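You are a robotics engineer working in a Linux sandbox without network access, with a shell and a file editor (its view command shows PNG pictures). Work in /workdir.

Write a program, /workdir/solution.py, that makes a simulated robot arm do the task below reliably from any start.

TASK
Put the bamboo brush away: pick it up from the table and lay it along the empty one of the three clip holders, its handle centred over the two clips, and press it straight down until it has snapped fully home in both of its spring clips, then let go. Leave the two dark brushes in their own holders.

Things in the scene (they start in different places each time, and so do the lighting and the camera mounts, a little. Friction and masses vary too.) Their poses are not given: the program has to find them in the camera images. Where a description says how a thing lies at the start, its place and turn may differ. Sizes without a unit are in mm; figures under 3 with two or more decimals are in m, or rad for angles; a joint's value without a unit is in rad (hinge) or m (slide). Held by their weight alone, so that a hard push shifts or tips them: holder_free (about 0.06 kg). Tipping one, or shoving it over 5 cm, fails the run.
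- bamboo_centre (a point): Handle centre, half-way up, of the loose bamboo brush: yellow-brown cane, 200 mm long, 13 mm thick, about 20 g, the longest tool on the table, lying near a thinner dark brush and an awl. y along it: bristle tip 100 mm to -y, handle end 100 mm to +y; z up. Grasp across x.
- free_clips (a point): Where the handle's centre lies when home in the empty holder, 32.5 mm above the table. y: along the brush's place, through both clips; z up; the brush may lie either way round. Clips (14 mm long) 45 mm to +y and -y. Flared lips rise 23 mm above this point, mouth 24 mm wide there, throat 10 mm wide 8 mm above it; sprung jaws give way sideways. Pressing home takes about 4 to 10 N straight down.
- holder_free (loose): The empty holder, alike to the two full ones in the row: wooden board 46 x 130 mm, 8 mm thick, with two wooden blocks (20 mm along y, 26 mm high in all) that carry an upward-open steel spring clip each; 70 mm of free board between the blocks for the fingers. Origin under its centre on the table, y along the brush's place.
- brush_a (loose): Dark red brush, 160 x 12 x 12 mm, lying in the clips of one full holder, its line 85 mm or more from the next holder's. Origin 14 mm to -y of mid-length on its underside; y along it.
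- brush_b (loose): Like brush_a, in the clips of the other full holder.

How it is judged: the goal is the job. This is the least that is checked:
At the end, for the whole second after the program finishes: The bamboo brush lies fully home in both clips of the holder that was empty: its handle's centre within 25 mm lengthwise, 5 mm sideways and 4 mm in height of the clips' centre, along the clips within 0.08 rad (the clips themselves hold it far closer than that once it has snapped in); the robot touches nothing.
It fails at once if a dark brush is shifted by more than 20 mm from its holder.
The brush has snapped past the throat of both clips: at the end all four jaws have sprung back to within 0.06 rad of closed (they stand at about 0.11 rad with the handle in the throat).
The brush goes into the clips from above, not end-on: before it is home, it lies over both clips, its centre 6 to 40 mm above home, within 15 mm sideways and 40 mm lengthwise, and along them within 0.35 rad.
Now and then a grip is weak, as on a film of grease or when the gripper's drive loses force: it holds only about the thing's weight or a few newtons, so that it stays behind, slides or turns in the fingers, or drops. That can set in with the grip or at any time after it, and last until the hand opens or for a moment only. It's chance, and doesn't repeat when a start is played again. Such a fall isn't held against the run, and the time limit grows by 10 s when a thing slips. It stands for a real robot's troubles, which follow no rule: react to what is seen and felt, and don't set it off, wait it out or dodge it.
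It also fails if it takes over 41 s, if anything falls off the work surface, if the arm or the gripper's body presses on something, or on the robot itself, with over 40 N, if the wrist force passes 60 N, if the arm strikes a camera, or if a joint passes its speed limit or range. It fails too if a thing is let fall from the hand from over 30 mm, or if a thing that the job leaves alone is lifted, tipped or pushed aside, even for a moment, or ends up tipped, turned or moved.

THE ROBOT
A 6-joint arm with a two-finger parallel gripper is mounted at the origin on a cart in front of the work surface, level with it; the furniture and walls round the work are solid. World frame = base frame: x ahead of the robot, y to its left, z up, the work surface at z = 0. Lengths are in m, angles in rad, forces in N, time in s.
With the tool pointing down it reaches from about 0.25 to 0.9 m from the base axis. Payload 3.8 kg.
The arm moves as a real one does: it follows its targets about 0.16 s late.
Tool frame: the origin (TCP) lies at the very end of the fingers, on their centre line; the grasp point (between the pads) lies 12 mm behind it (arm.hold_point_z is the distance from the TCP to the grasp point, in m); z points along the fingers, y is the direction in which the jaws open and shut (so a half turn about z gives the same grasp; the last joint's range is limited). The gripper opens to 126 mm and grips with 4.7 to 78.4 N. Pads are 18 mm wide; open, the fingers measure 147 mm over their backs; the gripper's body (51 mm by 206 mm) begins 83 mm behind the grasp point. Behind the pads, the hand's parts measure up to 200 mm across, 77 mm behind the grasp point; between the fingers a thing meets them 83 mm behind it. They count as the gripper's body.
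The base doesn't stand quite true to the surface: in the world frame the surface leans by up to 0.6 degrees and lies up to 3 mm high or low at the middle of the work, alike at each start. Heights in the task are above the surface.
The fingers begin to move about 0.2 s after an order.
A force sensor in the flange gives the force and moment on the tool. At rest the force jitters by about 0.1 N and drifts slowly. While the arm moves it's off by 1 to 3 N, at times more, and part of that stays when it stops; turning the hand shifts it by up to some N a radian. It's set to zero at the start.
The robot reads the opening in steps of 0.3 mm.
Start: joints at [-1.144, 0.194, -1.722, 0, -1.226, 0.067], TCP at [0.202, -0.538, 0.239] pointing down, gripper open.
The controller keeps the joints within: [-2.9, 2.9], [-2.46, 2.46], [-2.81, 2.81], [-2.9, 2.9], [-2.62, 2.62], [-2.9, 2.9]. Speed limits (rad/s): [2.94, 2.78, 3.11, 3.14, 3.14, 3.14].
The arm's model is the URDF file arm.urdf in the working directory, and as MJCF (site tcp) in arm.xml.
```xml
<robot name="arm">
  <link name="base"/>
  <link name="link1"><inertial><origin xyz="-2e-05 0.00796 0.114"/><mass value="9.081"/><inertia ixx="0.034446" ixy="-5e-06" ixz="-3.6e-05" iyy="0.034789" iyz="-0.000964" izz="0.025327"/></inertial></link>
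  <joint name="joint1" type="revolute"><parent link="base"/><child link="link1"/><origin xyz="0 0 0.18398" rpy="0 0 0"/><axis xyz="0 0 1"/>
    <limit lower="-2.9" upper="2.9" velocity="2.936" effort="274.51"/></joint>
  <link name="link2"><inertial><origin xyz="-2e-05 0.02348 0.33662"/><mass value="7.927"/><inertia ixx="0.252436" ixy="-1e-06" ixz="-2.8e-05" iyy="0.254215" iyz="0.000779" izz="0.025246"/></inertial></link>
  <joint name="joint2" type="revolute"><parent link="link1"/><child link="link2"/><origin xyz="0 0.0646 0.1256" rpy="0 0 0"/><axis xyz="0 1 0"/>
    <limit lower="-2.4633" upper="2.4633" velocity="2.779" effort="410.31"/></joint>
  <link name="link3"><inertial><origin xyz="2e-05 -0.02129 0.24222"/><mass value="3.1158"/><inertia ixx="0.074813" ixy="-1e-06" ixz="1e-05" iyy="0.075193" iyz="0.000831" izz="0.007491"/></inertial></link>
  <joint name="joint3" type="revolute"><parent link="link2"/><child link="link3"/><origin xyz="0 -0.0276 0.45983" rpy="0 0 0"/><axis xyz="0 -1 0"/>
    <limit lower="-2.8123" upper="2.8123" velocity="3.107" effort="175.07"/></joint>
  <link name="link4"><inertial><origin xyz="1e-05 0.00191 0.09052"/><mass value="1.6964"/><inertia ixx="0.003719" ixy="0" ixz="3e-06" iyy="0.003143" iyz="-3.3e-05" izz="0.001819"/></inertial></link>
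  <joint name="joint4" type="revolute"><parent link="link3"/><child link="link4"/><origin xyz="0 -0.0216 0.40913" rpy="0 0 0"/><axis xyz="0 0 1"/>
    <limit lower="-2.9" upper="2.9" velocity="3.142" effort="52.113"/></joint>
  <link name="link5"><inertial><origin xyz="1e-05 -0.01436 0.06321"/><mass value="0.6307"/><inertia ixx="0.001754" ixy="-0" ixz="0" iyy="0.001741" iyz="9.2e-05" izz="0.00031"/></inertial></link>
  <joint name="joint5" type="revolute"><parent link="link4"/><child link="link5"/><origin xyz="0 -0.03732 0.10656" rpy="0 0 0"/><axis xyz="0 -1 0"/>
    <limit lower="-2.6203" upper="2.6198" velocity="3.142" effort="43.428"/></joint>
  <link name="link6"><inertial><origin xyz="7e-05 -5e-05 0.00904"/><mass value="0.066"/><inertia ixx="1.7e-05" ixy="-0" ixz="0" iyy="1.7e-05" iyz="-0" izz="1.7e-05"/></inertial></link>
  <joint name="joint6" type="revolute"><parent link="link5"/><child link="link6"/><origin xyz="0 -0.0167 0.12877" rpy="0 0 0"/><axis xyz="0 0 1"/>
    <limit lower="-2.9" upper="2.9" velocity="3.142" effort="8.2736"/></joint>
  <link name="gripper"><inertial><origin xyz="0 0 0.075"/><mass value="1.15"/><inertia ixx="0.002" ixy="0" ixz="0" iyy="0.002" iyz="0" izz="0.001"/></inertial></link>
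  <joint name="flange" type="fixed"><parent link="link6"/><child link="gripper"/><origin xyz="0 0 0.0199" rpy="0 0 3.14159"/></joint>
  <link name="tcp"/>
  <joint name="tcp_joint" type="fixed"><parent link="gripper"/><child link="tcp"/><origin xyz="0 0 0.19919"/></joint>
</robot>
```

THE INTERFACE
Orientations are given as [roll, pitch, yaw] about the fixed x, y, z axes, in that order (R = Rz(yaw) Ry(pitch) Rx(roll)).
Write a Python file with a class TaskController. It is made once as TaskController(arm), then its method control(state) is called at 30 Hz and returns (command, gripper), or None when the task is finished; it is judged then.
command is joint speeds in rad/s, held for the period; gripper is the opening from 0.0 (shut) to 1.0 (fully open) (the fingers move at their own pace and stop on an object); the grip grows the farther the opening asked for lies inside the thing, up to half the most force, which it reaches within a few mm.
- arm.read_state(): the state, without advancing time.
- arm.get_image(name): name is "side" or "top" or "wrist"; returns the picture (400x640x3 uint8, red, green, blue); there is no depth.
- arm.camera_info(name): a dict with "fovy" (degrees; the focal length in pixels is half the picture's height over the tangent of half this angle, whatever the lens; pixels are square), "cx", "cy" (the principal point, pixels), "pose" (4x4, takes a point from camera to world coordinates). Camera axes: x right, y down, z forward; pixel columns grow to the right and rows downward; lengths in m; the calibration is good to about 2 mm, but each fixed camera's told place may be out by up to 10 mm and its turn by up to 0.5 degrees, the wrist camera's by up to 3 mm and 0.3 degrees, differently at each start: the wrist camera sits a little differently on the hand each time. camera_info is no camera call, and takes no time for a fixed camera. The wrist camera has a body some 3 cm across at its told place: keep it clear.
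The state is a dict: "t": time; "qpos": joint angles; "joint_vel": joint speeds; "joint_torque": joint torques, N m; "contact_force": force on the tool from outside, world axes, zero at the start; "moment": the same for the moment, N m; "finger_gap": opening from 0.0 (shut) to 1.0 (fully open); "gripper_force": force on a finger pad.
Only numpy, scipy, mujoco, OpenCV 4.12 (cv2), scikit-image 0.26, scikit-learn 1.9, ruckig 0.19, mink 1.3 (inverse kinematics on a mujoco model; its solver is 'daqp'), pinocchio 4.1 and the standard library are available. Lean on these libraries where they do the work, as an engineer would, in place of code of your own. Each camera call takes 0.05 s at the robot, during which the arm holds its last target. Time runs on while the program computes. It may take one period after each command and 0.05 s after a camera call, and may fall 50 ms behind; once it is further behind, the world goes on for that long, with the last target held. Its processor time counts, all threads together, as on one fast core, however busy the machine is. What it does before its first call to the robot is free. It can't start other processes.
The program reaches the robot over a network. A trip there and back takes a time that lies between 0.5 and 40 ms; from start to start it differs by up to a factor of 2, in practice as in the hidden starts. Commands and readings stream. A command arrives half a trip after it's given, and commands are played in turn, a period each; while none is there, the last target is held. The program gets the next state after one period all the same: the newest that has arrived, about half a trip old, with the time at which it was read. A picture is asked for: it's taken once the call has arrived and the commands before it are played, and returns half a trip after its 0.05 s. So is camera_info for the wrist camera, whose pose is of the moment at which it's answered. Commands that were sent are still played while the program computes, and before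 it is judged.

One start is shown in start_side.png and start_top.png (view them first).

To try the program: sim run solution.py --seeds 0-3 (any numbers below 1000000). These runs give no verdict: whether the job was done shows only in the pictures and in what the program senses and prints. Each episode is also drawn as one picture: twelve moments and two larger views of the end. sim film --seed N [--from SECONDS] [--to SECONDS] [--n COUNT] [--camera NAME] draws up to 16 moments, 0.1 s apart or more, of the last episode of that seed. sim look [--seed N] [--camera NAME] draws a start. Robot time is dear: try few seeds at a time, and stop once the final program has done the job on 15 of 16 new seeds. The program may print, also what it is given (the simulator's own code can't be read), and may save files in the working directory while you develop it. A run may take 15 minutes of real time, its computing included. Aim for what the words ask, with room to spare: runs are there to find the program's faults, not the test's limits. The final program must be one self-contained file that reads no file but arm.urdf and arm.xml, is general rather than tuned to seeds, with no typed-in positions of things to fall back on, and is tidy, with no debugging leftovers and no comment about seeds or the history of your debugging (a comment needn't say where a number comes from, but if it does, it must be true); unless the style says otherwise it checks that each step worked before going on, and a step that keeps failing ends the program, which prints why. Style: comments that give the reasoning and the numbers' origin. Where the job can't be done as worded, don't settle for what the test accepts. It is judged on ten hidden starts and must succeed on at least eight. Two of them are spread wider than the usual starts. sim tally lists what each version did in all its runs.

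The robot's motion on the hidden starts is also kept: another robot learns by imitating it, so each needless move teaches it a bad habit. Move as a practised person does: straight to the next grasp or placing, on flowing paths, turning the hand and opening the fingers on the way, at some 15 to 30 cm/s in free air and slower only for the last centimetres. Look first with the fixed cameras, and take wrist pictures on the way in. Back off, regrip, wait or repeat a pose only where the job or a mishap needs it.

```bash
cd /workdir; ls -la; cat arm.xml; sim --help; nproc
```

View /workdir/start_side.png

View /workdir/start_top.png

```text
total 768
drwxr-xr-x  3 agent agent   4096 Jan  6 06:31 .
drwxr-xr-x 23 root  root    4096 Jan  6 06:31 ..
-rw-r--r--  1 agent agent   3054 Jan  1  1970 arm.urdf
-rw-r--r--  1 agent agent   2088 Jan  1  1970 arm.xml
drwxr-xr-x  2 agent agent   4096 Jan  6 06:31 pics
-rw-r--r--  1 agent agent 402975 Jan  1  1970 start_side.png
-rw-r--r--  1 agent agent 358738 Jan  1  1970 start_top.png
<mujoco model="arm">
  <compiler angle="radian" eulerseq="XYZ"/>
  <worldbody>
    <body name="link1" pos="0 0 0.18398" euler="0 0 0">
      <joint name="joint1" axis="0 0 1" range="-2.9 2.9" armature="11.5"/>
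      <inertial pos="-2e-05 0.00796 0.114" mass="9.081" fullinertia="0.034446 0.034789 0.025327 -5e-06 -3.6e-05 -0.000964"/>
      <body name="link2" pos="0 0.0646 0.1256" euler="0 0 0">
        <joint name="joint2" axis="0 1 0" range="-2.4633 2.4633" armature="19.7"/>
        <inertial pos="-2e-05 0.02348 0.33662" mass="7.927" fullinertia="0.252436 0.254215 0.025246 -1e-06 -2.8e-05 0.000779"/>
        <body name="link3" pos="0 -0.0276 0.45983" euler="0 0 0">
          <joint name="joint3" axis="0 -1 0" range="-2.8123 2.8123" armature="6.49"/>
          <inertial pos="2e-05 -0.02129 0.24222" mass="3.1158" fullinertia="0.074813 0.075193 0.007491 -1e-06 1e-05 0.000831"/>
          <body name="link4" pos="0 -0.0216 0.40913" euler="0 0 0">
            <joint name="joint4" axis="0 0 1" range="-2.9 2.9" armature="0.256"/>
            <inertial pos="1e-05 0.00191 0.09052" mass="1.6964" fullinertia="0.003719 0.003143 0.001819 0 3e-06 -3.3e-05"/>
            <body name="link5" pos="0 -0.03732 0.10656" euler="0 0 0">
              <joint name="joint5" axis="0 -1 0" range="-2.6203 2.6198" armature="0.24"/>
              <inertial pos="1e-05 -0.01436 0.06321" mass="0.6307" fullinertia="0.001754 0.001741 0.00031 -0 0 9.2e-05"/>
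              <body name="link6" pos="0 -0.0167 0.12877" euler="0 0 0">
                <joint name="joint6" axis="0 0 1" range="-2.9 2.9" armature="0.0208"/>
                <inertial pos="7e-05 -5e-05 0.00904" mass="0.066" fullinertia="1.7e-05 1.7e-05 1.7e-05 -0 0 -0"/>
                <body name="gripper" pos="0 0 0.0199" euler="0 0 3.14159">
                  <inertial pos="0 0 0.075" mass="1.15" diaginertia="0.002 0.002 0.001"/>
                  <site name="tcp" pos="0 0 0.19919"/>
                </body>
              </body>
            </body>
          </body>
        </body>
      </body>
    </body>
  </worldbody>
</mujoco>usage: sim [-h] {run,look,film,tally} ...

positional arguments:
  {run,look,film,tally}

options:
  -h, --help            show this help message and exit
4
```

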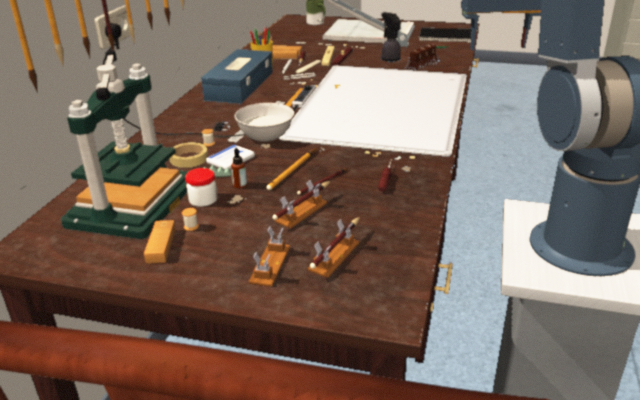

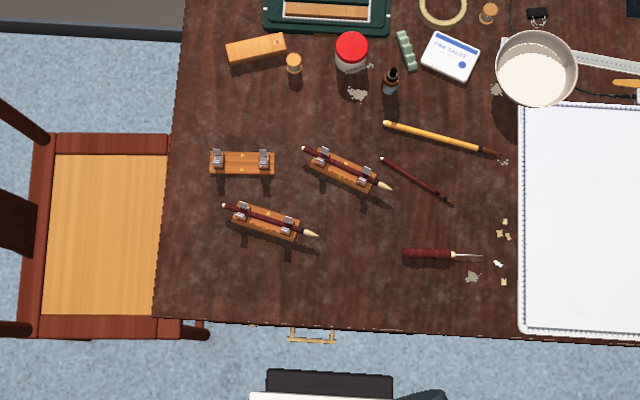

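```bash
cd /workdir; ls pics; for c in run look film tally; do sim $c -h; done; for s in 1 2 3; do sim look --seed $s; done; ls pics
```

```text
usage: sim run [-h] [--seeds SEEDS] [--film] program

positional arguments:
  program

options:
  -h, --help     show this help message and exit
  --seeds SEEDS
  --film
usage: sim look [-h] [--seed SEED] [--camera CAMERA]

options:
  -h, --help       show this help message and exit
  --seed SEED
  --camera CAMERA
usage: sim film [-h] [--seed SEED] [--from START] [--to STOP] [--n N]
                [--camera CAMERA]

options:
  -h, --help       show this help message and exit
  --seed SEED
  --from START
  --to STOP
  --n N
  --camera CAMERA
usage: sim tally [-h] [program]

positional arguments:
  program

options:
  -h, --help  show this help message and exit
picture: /workdir/pics/look_1.png
picture: /workdir/pics/look_2.png
picture: /workdir/pics/look_3.png
look_1.png
look_2.png
look_3.png
```

View /workdir/pics/look_1.png

View /workdir/pics/look_2.png

View /workdir/pics/look_3.png

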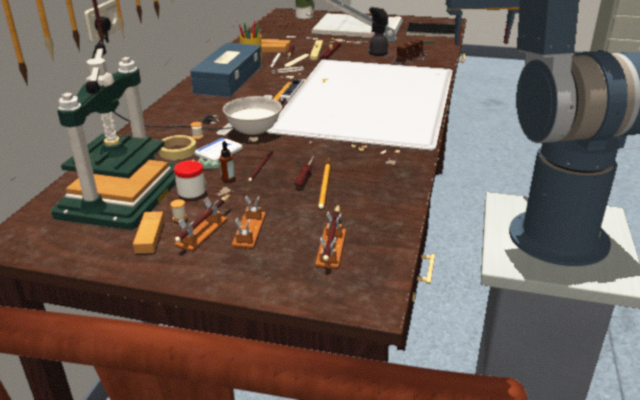

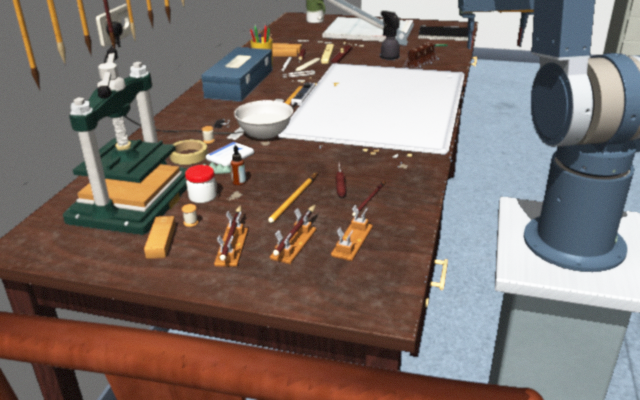

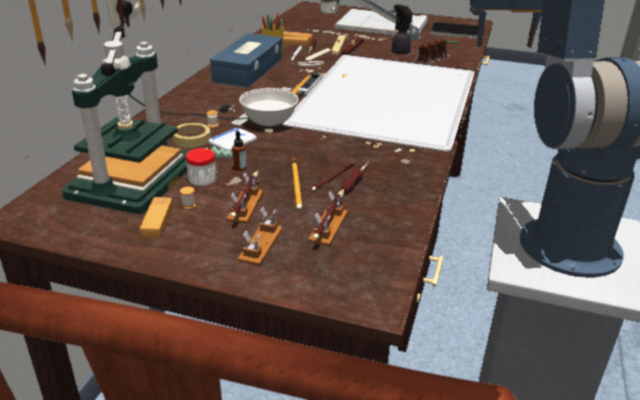

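```bash
cd /workdir; mkdir -p data; cat > probe.py <<'E'
import numpy as np, pickle, time, os, glob
class TaskController:
    def __init__(s, arm):
        s.arm=arm
    def control(s, st):
        d={'st':st}
        for n in ('top','side','wrist'):
            d[n]=s.arm.get_image(n); d[n+'_i']=s.arm.camera_info(n)
            print(n, d[n+'_i'], s.arm.read_state()['t'])
        print(st, s.arm.hold_point_z, [a for a in dir(s.arm) if a[0]!='_'])
        k=len(glob.glob('data/p_*.pkl'))
        pickle.dump(d,open('data/p_%d.pkl'%time.time_ns(),'wb'))
        return None
E
sim run probe.py --seeds 0-1; ls data pics; for s in 4 5 6 7 8 9 10 11 12 13 14 15; do sim look --seed $s --camera top; done
```

```text
seed 0: ran (1.46 s)
  peaks (forces smoothed over 0.04 s; joint_speed as a share of its limit): {'wrist_N': 0.08, 'joint_speed': 0.0}
  printed:
    top {'fovy': 32.43211141717019, 'cx': 323.84864381130143, 'cy': 196.74834887890285, 'pose': array([[-0.00728728, -0.97848109,  0.20620781,  0.25966386],
           [-0.99991269,  0.00485707, -0.012289  ,  0.06914355],
           [ 0.01102299, -0.20627936, -0.97843105,  1.33907885],
           [ 0.        ,  0.        ,  0.        ,  1.        ]])} 0.05
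    side {'fovy': 35.995392821689705, 'cx': 319.208079478463, 'cy': 194.8302493008371, 'pose': array([[-0.96381129, -0.12365037,  0.23617448,  0.19450821],
           [-0.26646066,  0.47393928, -0.83927366,  1.14382289],
           [-0.00815587, -0.87183263, -0.48973599,  0.69838434],
           [ 0.        ,  0.        ,  0.        ,  1.        ]])} 0.1
    wrist {'fovy': 67.60055530041855, 'cx': 314.9164284060191, 'cy': 199.03366374080278, 'pose': array([[-9.36036078e-01, -3.37782560e-01, -9.86884109e-02,
             2.11385306e-01],
           [-3.51903720e-01,  8.98857354e-01,  2.61188111e-01,
            -6.24456489e-01],
           [ 4.82014862e-04,  2.79210314e-01, -9.60229852e-01,
             4.18240279e-01],
           [ 0.00000000e+00,  0.00000000e+00,  0.00000000e+00,
             1.00000000e+00]])} 0.1583
    {'t': 0.0, 'qpos': array([-1.14380800e+00,  1.94217000e-01, -1.72335523e+00,  7.55202904e-05,
           -1.22569649e+00,  6.71873268e-02]), 'joint_vel': array([ 0.00019969, -0.00039522,  0.0103391 , -0.00035731, -0.00149747,
           -0.00022967]), 'joint_torque': array([ 2.43395740e-01, -5.14747917e+01,  3.43613077e+01, -9.16950974e-01,
           -4.56306744e-02,  2.30267842e-02]), 'contact_force': array([0., 0., 0.]), 'moment': array([-6.19875494e-05, -8.72184624e-04,  5.27593550e-04]), 'gripper_force': 0.0, 'finger_gap': 0.9998731769181992} 0.0115 ['Unreachable', 'camera_info', 'get_image', 'hold_point_z', 'read_state']
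seed 1: ran (1.45 s)
  peaks (forces smoothed over 0.04 s; joint_speed as a share of its limit): {'wrist_N': 0.08, 'joint_speed': 0.0}
  printed:
    top {'fovy': 32.43211141717019, 'cx': 323.84864381130143, 'cy': 196.74834887890285, 'pose': array([[-0.01886259, -0.98301607,  0.18254753,  0.25449904],
           [-0.9997622 ,  0.01654608, -0.01420476,  0.05988428],
           [ 0.01094306, -0.18277206, -0.98309441,  1.33151019],
           [ 0.        ,  0.        ,  0.        ,  1.        ]])} 0.05
    side {'fovy': 35.995392821689705, 'cx': 319.208079478463, 'cy': 194.8302493008371, 'pose': array([[-0.96867082, -0.12214541,  0.21623447,  0.21218329],
           [-0.24832424,  0.48848185, -0.83649301,  1.14864302],
           [-0.00345283, -0.86398263, -0.50350978,  0.72203316],
           [ 0.        ,  0.        ,  0.        ,  1.        ]])} 0.1
    wrist {'fovy': 67.60055530041855, 'cx': 314.9164284060191, 'cy': 199.03366374080278, 'pose': array([[-9.36036038e-01, -3.37781590e-01, -9.86921111e-02,
             2.11381185e-01],
           [-3.51903825e-01,  8.98855142e-01,  2.61195580e-01,
            -6.24454295e-01],
           [ 4.82853142e-04,  2.79218607e-01, -9.60227440e-01,
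             4.18234639e-01],
           [ 0.00000000e+00,  0.00000000e+00,  0.00000000e+00,
             1.00000000e+00]])} 0.15
    {'t': 0.0, 'qpos': array([-1.14380216e+00,  1.94222347e-01, -1.72336337e+00,  6.97133876e-05,
           -1.22569484e+00,  6.72027575e-02]), 'joint_vel': array([-2.91996368e-04, -4.86078943e-05,  1.04439647e-02, -9.09824845e-05,
           -1.29247261e-04,  3.90727628e-04]), 'joint_torque': array([ 2.55860094e-01, -5.15501635e+01,  3.43897557e+01, -9.08415023e-01,
            1.78849004e-02,  5.35610430e-02]), 'contact_force': array([0., 0., 0.]), 'moment': array([0.01010912, 0.00673902, 0.00380923]), 'gripper_force': 0.0, 'finger_gap': 0.9998731769181992} 0.0115 ['Unreachable', 'camera_info', 'get_image', 'hold_point_z', 'read_state']
2 run
data:
p_1799217148230683680.pkl
p_1799217149235497345.pkl

pics:
look_1.png
look_2.png
look_3.png
picture: /workdir/pics/look_4.png
picture: /workdir/pics/look_5.png
picture: /workdir/pics/look_6.png
picture: /workdir/pics/look_7.png
picture: /workdir/pics/look_8.png
picture: /workdir/pics/look_9.png
picture: /workdir/pics/look_10.png
picture: /workdir/pics/look_11.png
picture: /workdir/pics/look_12.png
picture: /workdir/pics/look_13.png
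picture: /workdir/pics/look_14.png
picture: /workdir/pics/look_15.png
```

```bash
cd /workdir; python -c "
import cv2,numpy as np
ims=[cv2.imread('pics/look_%d.png'%i) for i in range(4,16)]
print(ims[0].shape)
cv2.imwrite('m.png',np.vstack([np.hstack(ims[i:i+3]) for i in range(0,12,3)]))
import pickle,glob
d=pickle.load(open(sorted(glob.glob('data/p_*'))[0],'rb'))
cv2.imwrite('a.png',np.vstack([cv2.resize(d['top'][80:330,180:560,::-1],None,fx=3.5,fy=3.5,interpolation=cv2.INTER_CUBIC)[:,:1280],cv2.resize(d['wrist'][:,:,::-1],None,fx=2,fy=2)]))
"
```

View /workdir/m.png

View /workdir/a.png

```text
(400, 640, 3)
```

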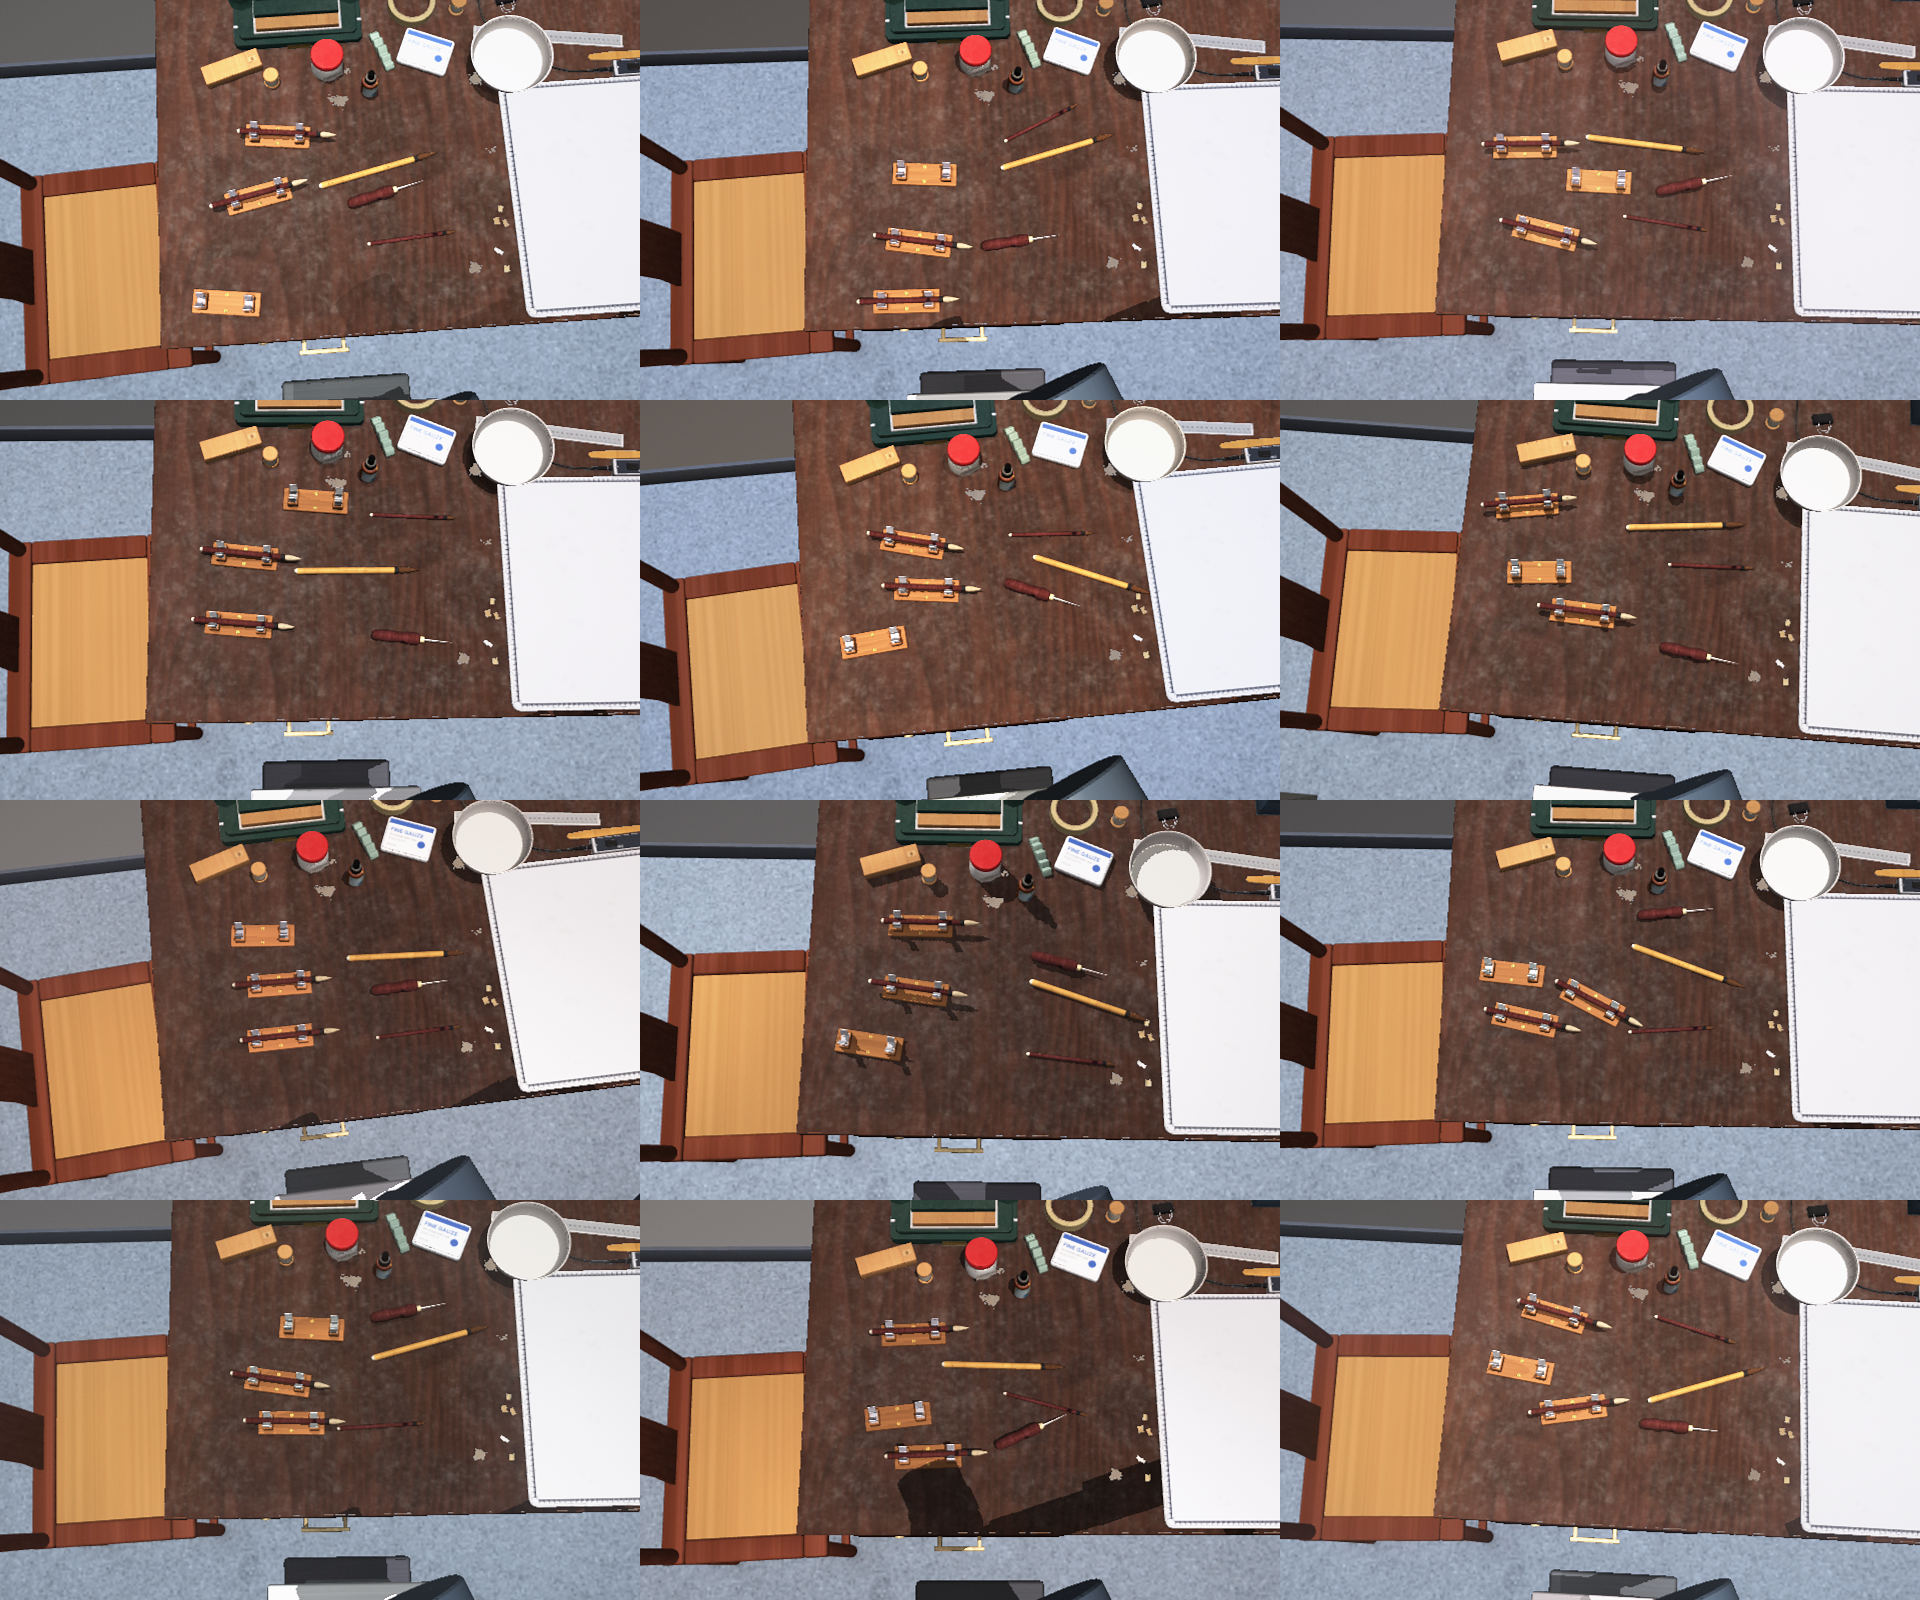

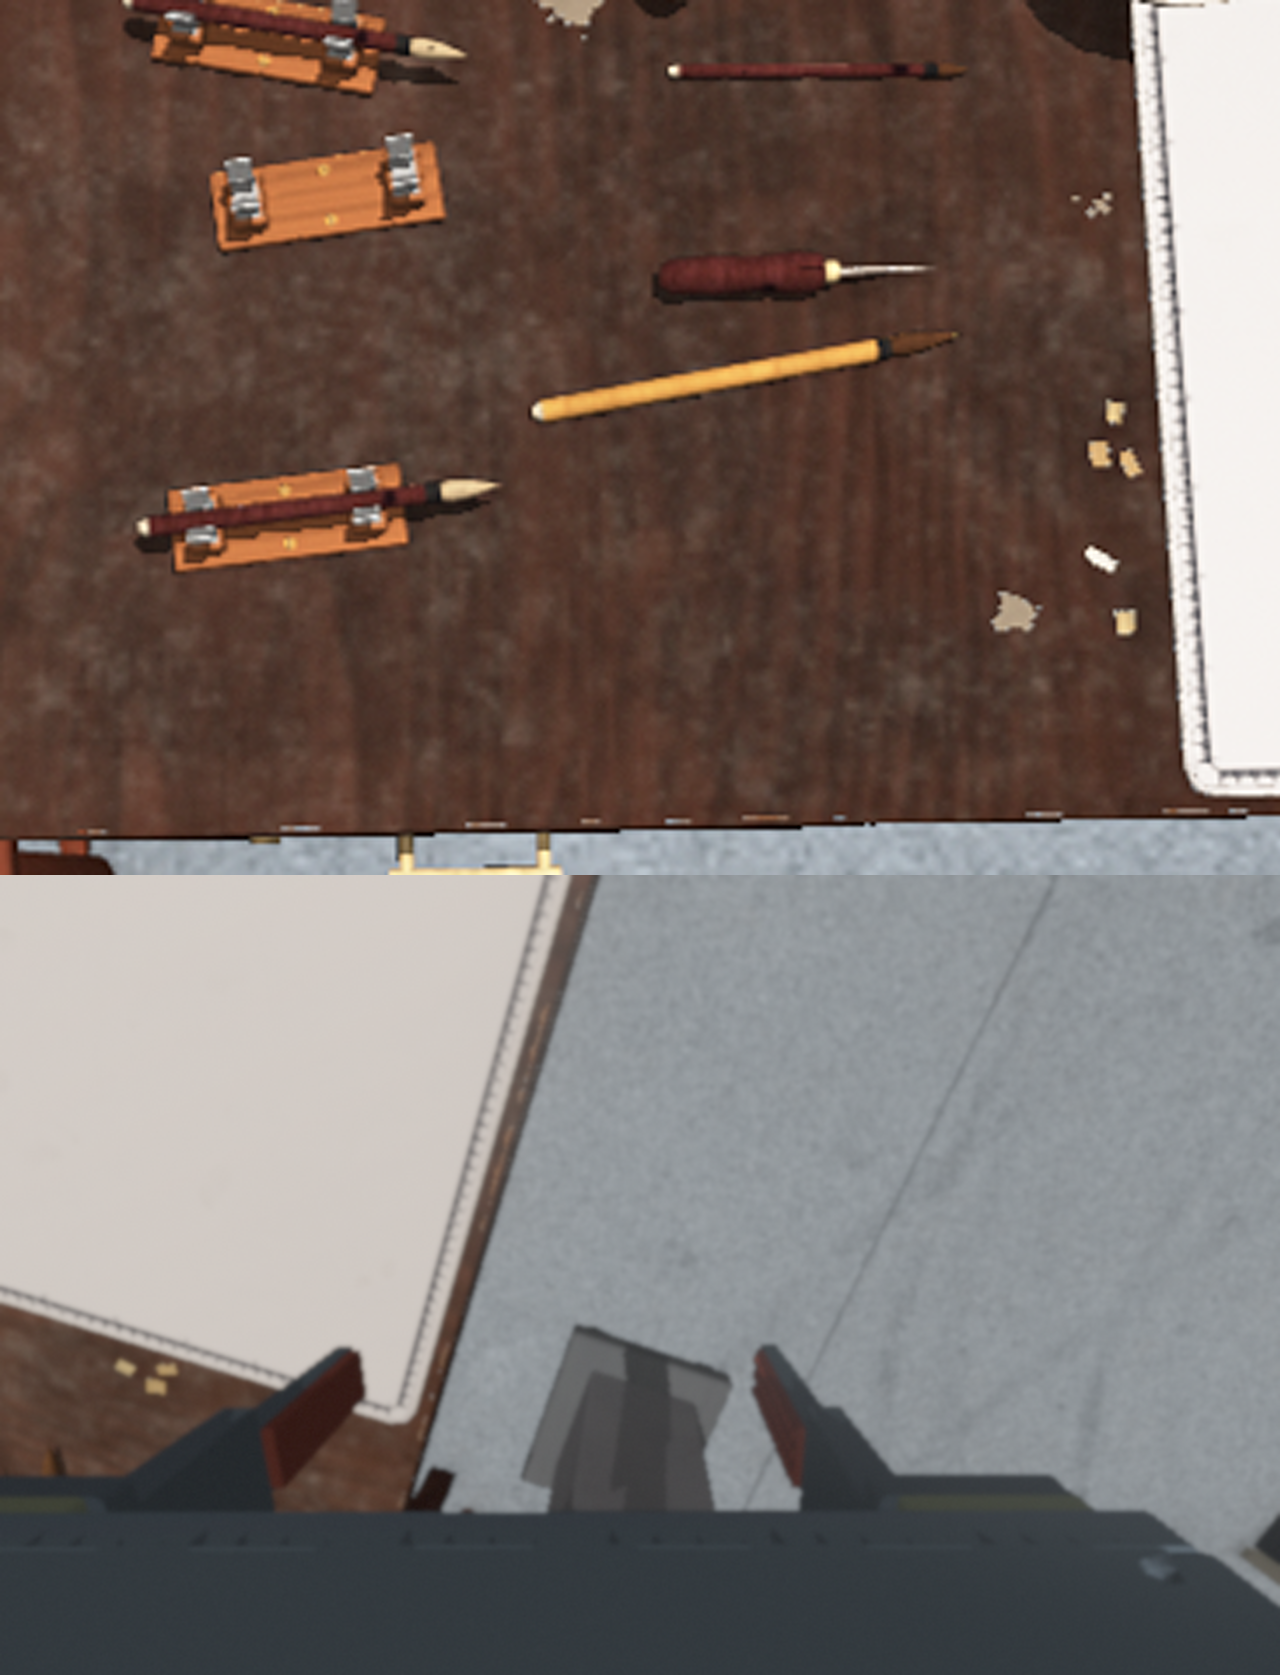

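```bash
cd /workdir; cat > t1.py <<'E'
import cv2,numpy as np,pickle,glob,mujoco
np.set_printoptions(precision=4,suppress=True)
ds=[pickle.load(open(f,'rb')) for f in sorted(glob.glob('data/p_*'))]
d=ds[0]
m=mujoco.MjModel.from_xml_path('arm.xml');D=mujoco.MjData(m);D.qpos[:]=d['st']['qpos'];mujoco.mj_forward(m,D)
T=np.eye(4);T[:3,:3]=D.site_xmat[0].reshape(3,3);T[:3,3]=D.site_xpos[0]
print(T);print(np.linalg.inv(T)@d['wrist_i']['pose'])
out=[]
for i in (4,11,14,10):
    im=cv2.imread('pics/look_%d.png'%i).astype(np.float32);b,g,r=cv2.split(im);s=r+g+b+15
    out.append(np.hstack([im,cv2.cvtColor((g-b)/s*1000,8),cv2.cvtColor((r-g)/s*600+30,8)]))
cv2.imwrite('m.png',np.vstack(out).clip(0,255))
cv2.imwrite('a.png',np.vstack([cv2.resize(d[n][:,:,::-1],None,fx=2,fy=2,interpolation=cv2.INTER_CUBIC) for n in('top','side')]))
E
python t1.py
```

View /workdir/m.png

View /workdir/a.png

```text
[[ 0.3521 -0.936  -0.0006  0.2022]
 [-0.936  -0.3521  0.0016 -0.5377]
 [-0.0017  0.     -1.      0.2376]
 [ 0.      0.      0.      1.    ]]
[[-0.0002 -0.9607 -0.2776  0.0841]
 [ 1.     -0.0003  0.0004  0.022 ]
 [-0.0004 -0.2776  0.9607 -0.1807]
 [ 0.      0.      0.      1.    ]]
[ WARN:0@1.903] global loadsave.cpp:1063 imwrite_ Unsupported depth image for selected encoder is fallbacked to CV_8U.
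```

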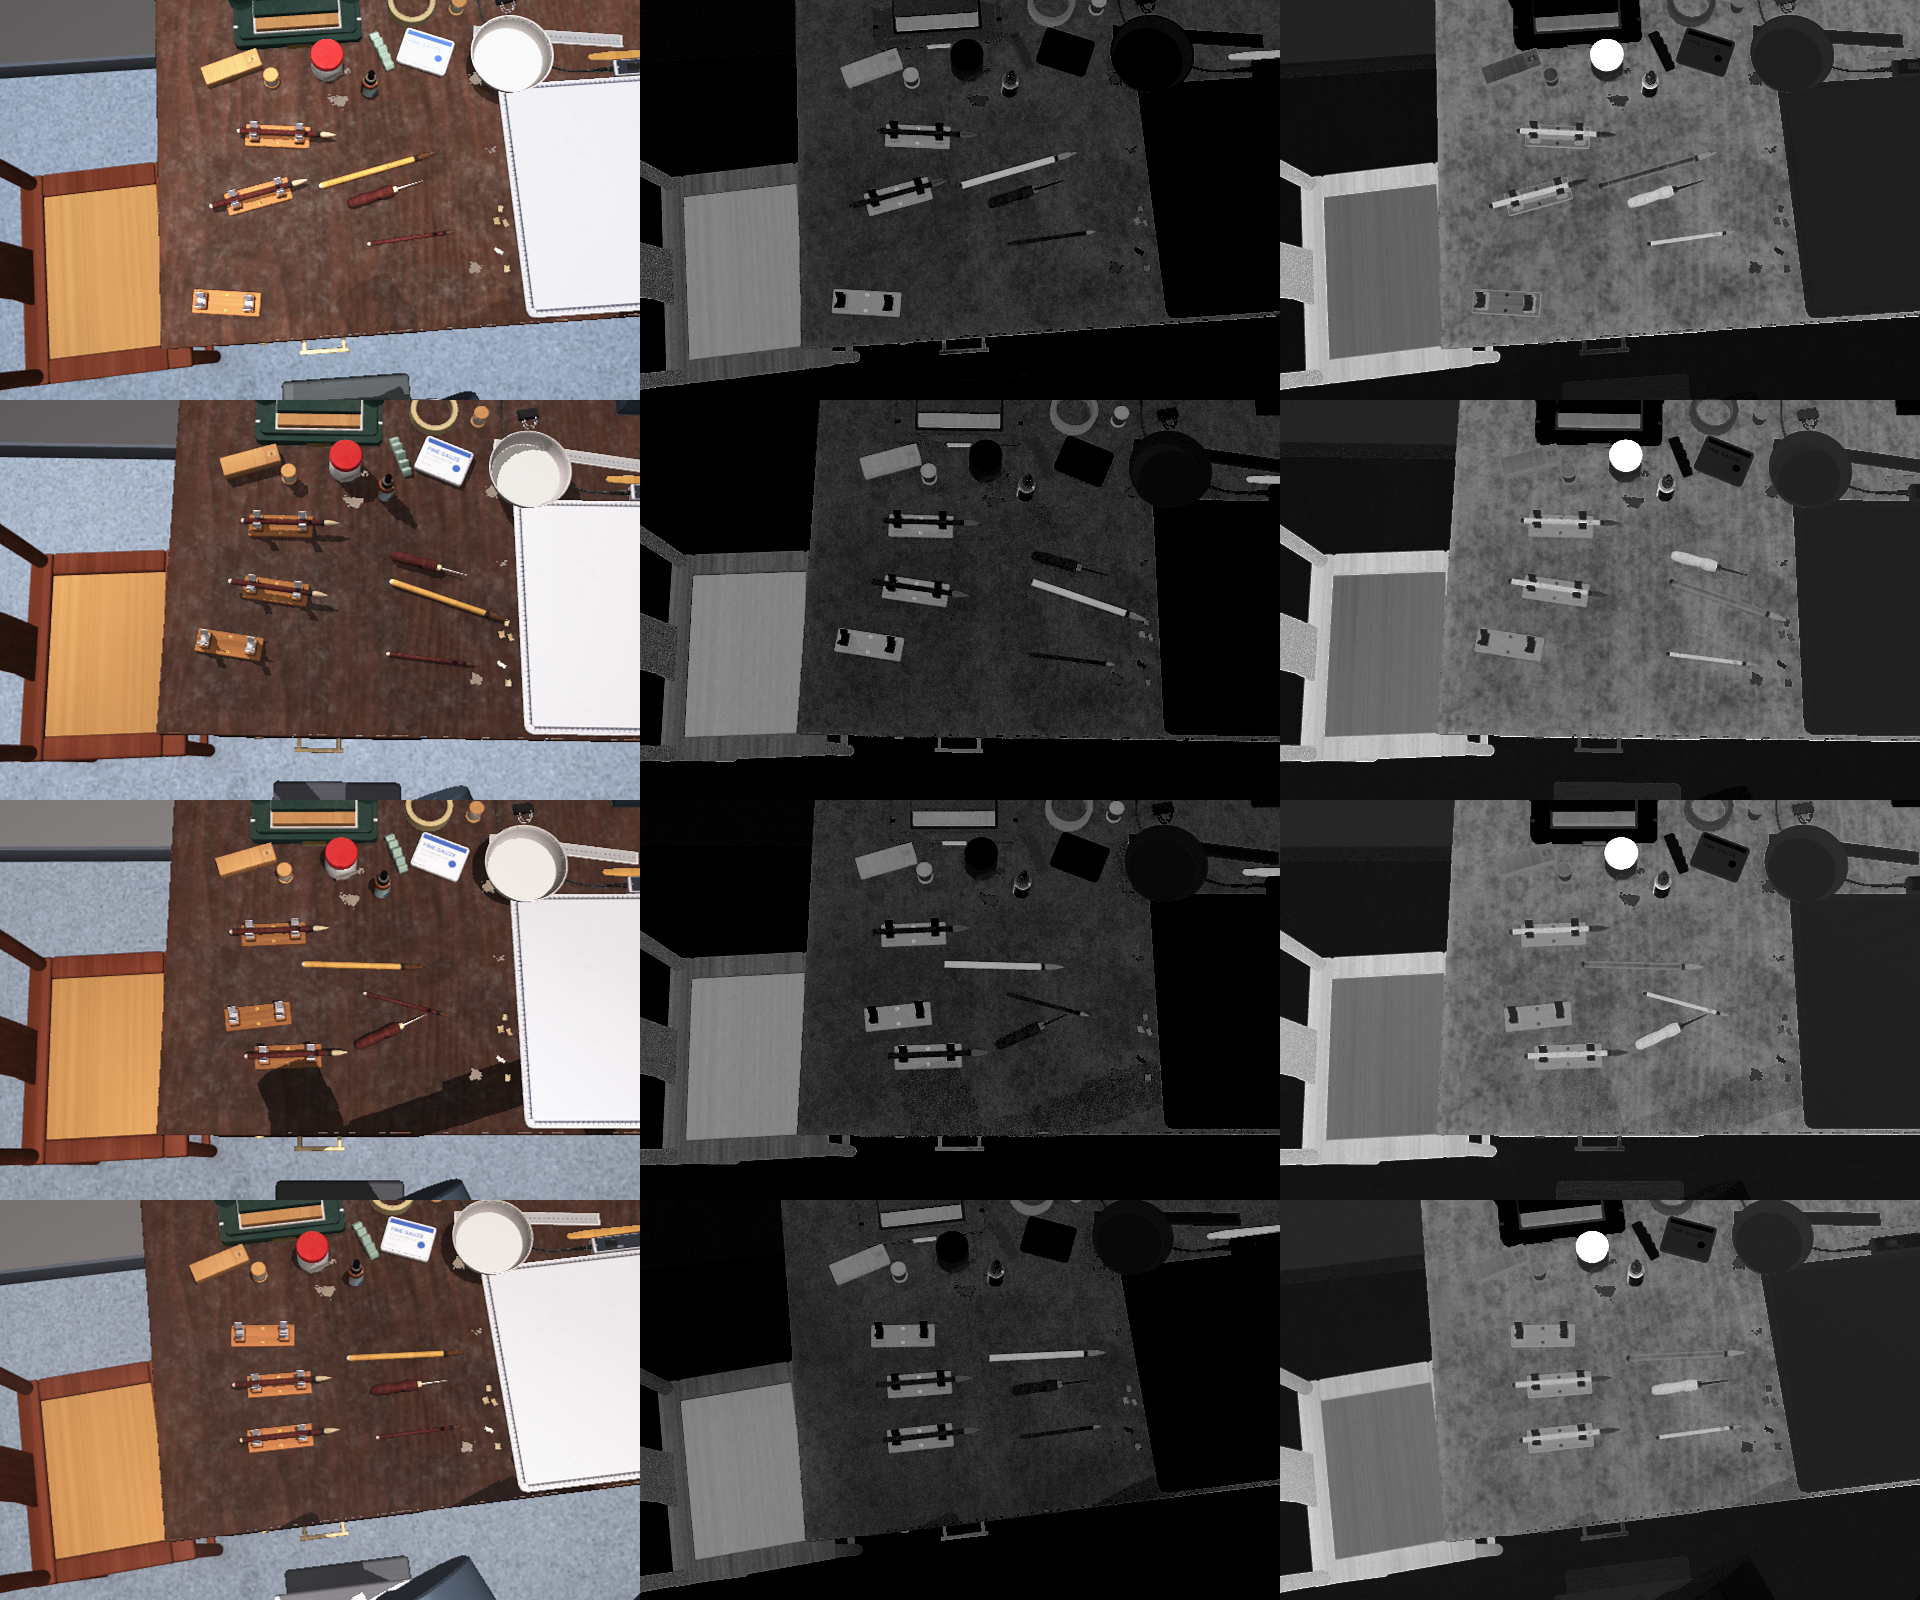

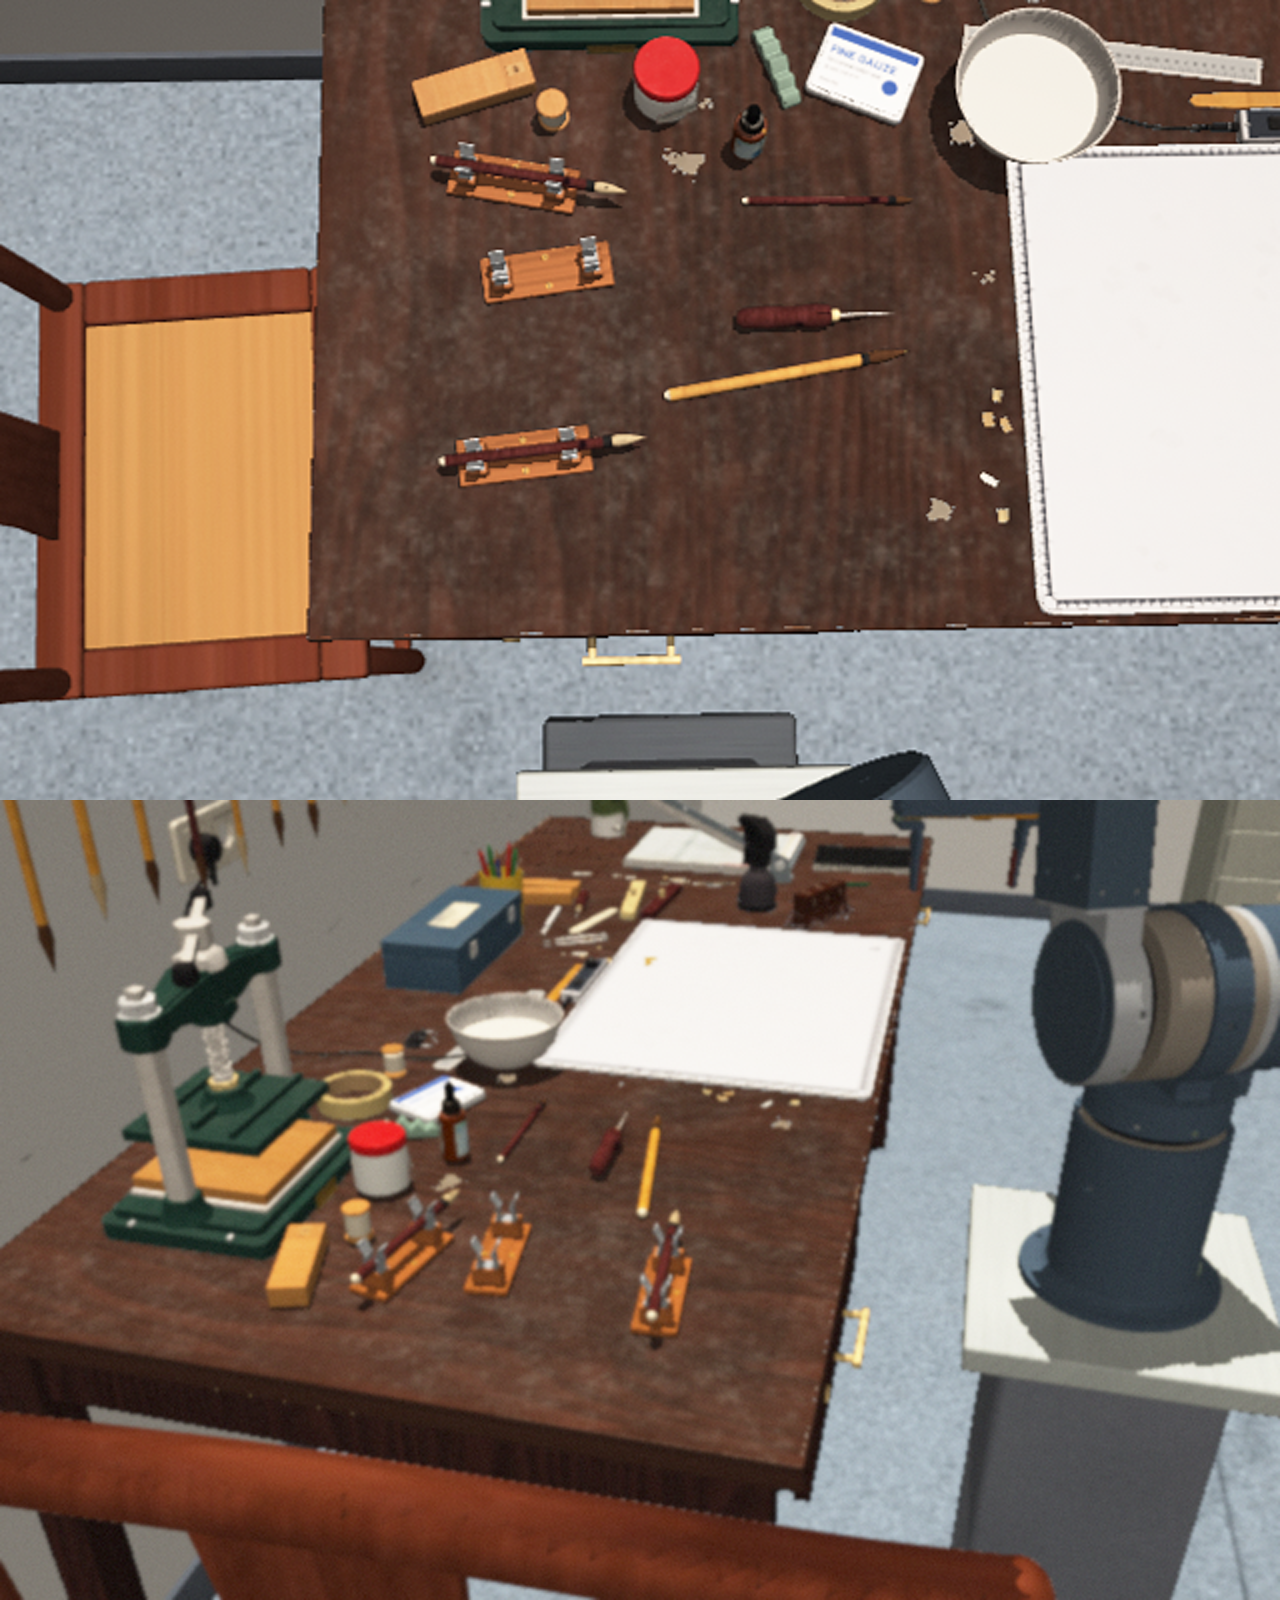

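```bash
cd /workdir; cat > t2.py <<'E'
import cv2,numpy as np,pickle,glob
np.set_printoptions(precision=4,suppress=True)
d=pickle.load(open(sorted(glob.glob('data/p_*'))[0],'rb'))
def ray(i,u,v):
    f=200/np.tan(np.radians(i['fovy'])/2);r=i['pose'][:3,:3]@[(u-i['cx'])/f,(v-i['cy'])/f,1];return i['pose'][:3,3],r/np.linalg.norm(r)
def tri(a,b):
    A=0;B=0
    for o,r in(ray(d['top_i'],*a),ray(d['side_i'],*b)):
        P=np.eye(3)-np.outer(r,r);A=A+P;B=B+P@o
    return np.linalg.solve(A,B)
print('bottle top',tri((376.5,55),(224.5,142)),'jar',tri((333,33),(188,168)),'cane end',tri((334,197.5),(321,207)),'spool',tri((276,51.5),(177.5,204)))
for p in [(374,73),(160,320),(160,50),(510,300),(335,197),(455,176),(300,22),(520,75)]:
    o,r=ray(d['top_i'],*p);print(p,o-r*o[2]/r[2])
E
python t2.py
```

```text
bottle top [ 0.7535 -0.0624  0.1038] jar [0.814  0.0175 0.0684] cane end [0.4986 0.0212 0.0127] spool [0.7887 0.1307 0.0422]
(374, 73) [ 0.7567 -0.0665  0.    ]
(160, 320) [0.2687 0.3566 0.    ]
(160, 50) [0.8126 0.37   0.    ]
(510, 300) [ 0.2939 -0.3132  0.    ]
(335, 197) [0.5009 0.0187 0.    ]
(455, 176) [ 0.5392 -0.2204  0.    ]
(300, 22) [0.8698 0.083  0.    ]
(520, 75) [ 0.748  -0.3649  0.    ]
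```

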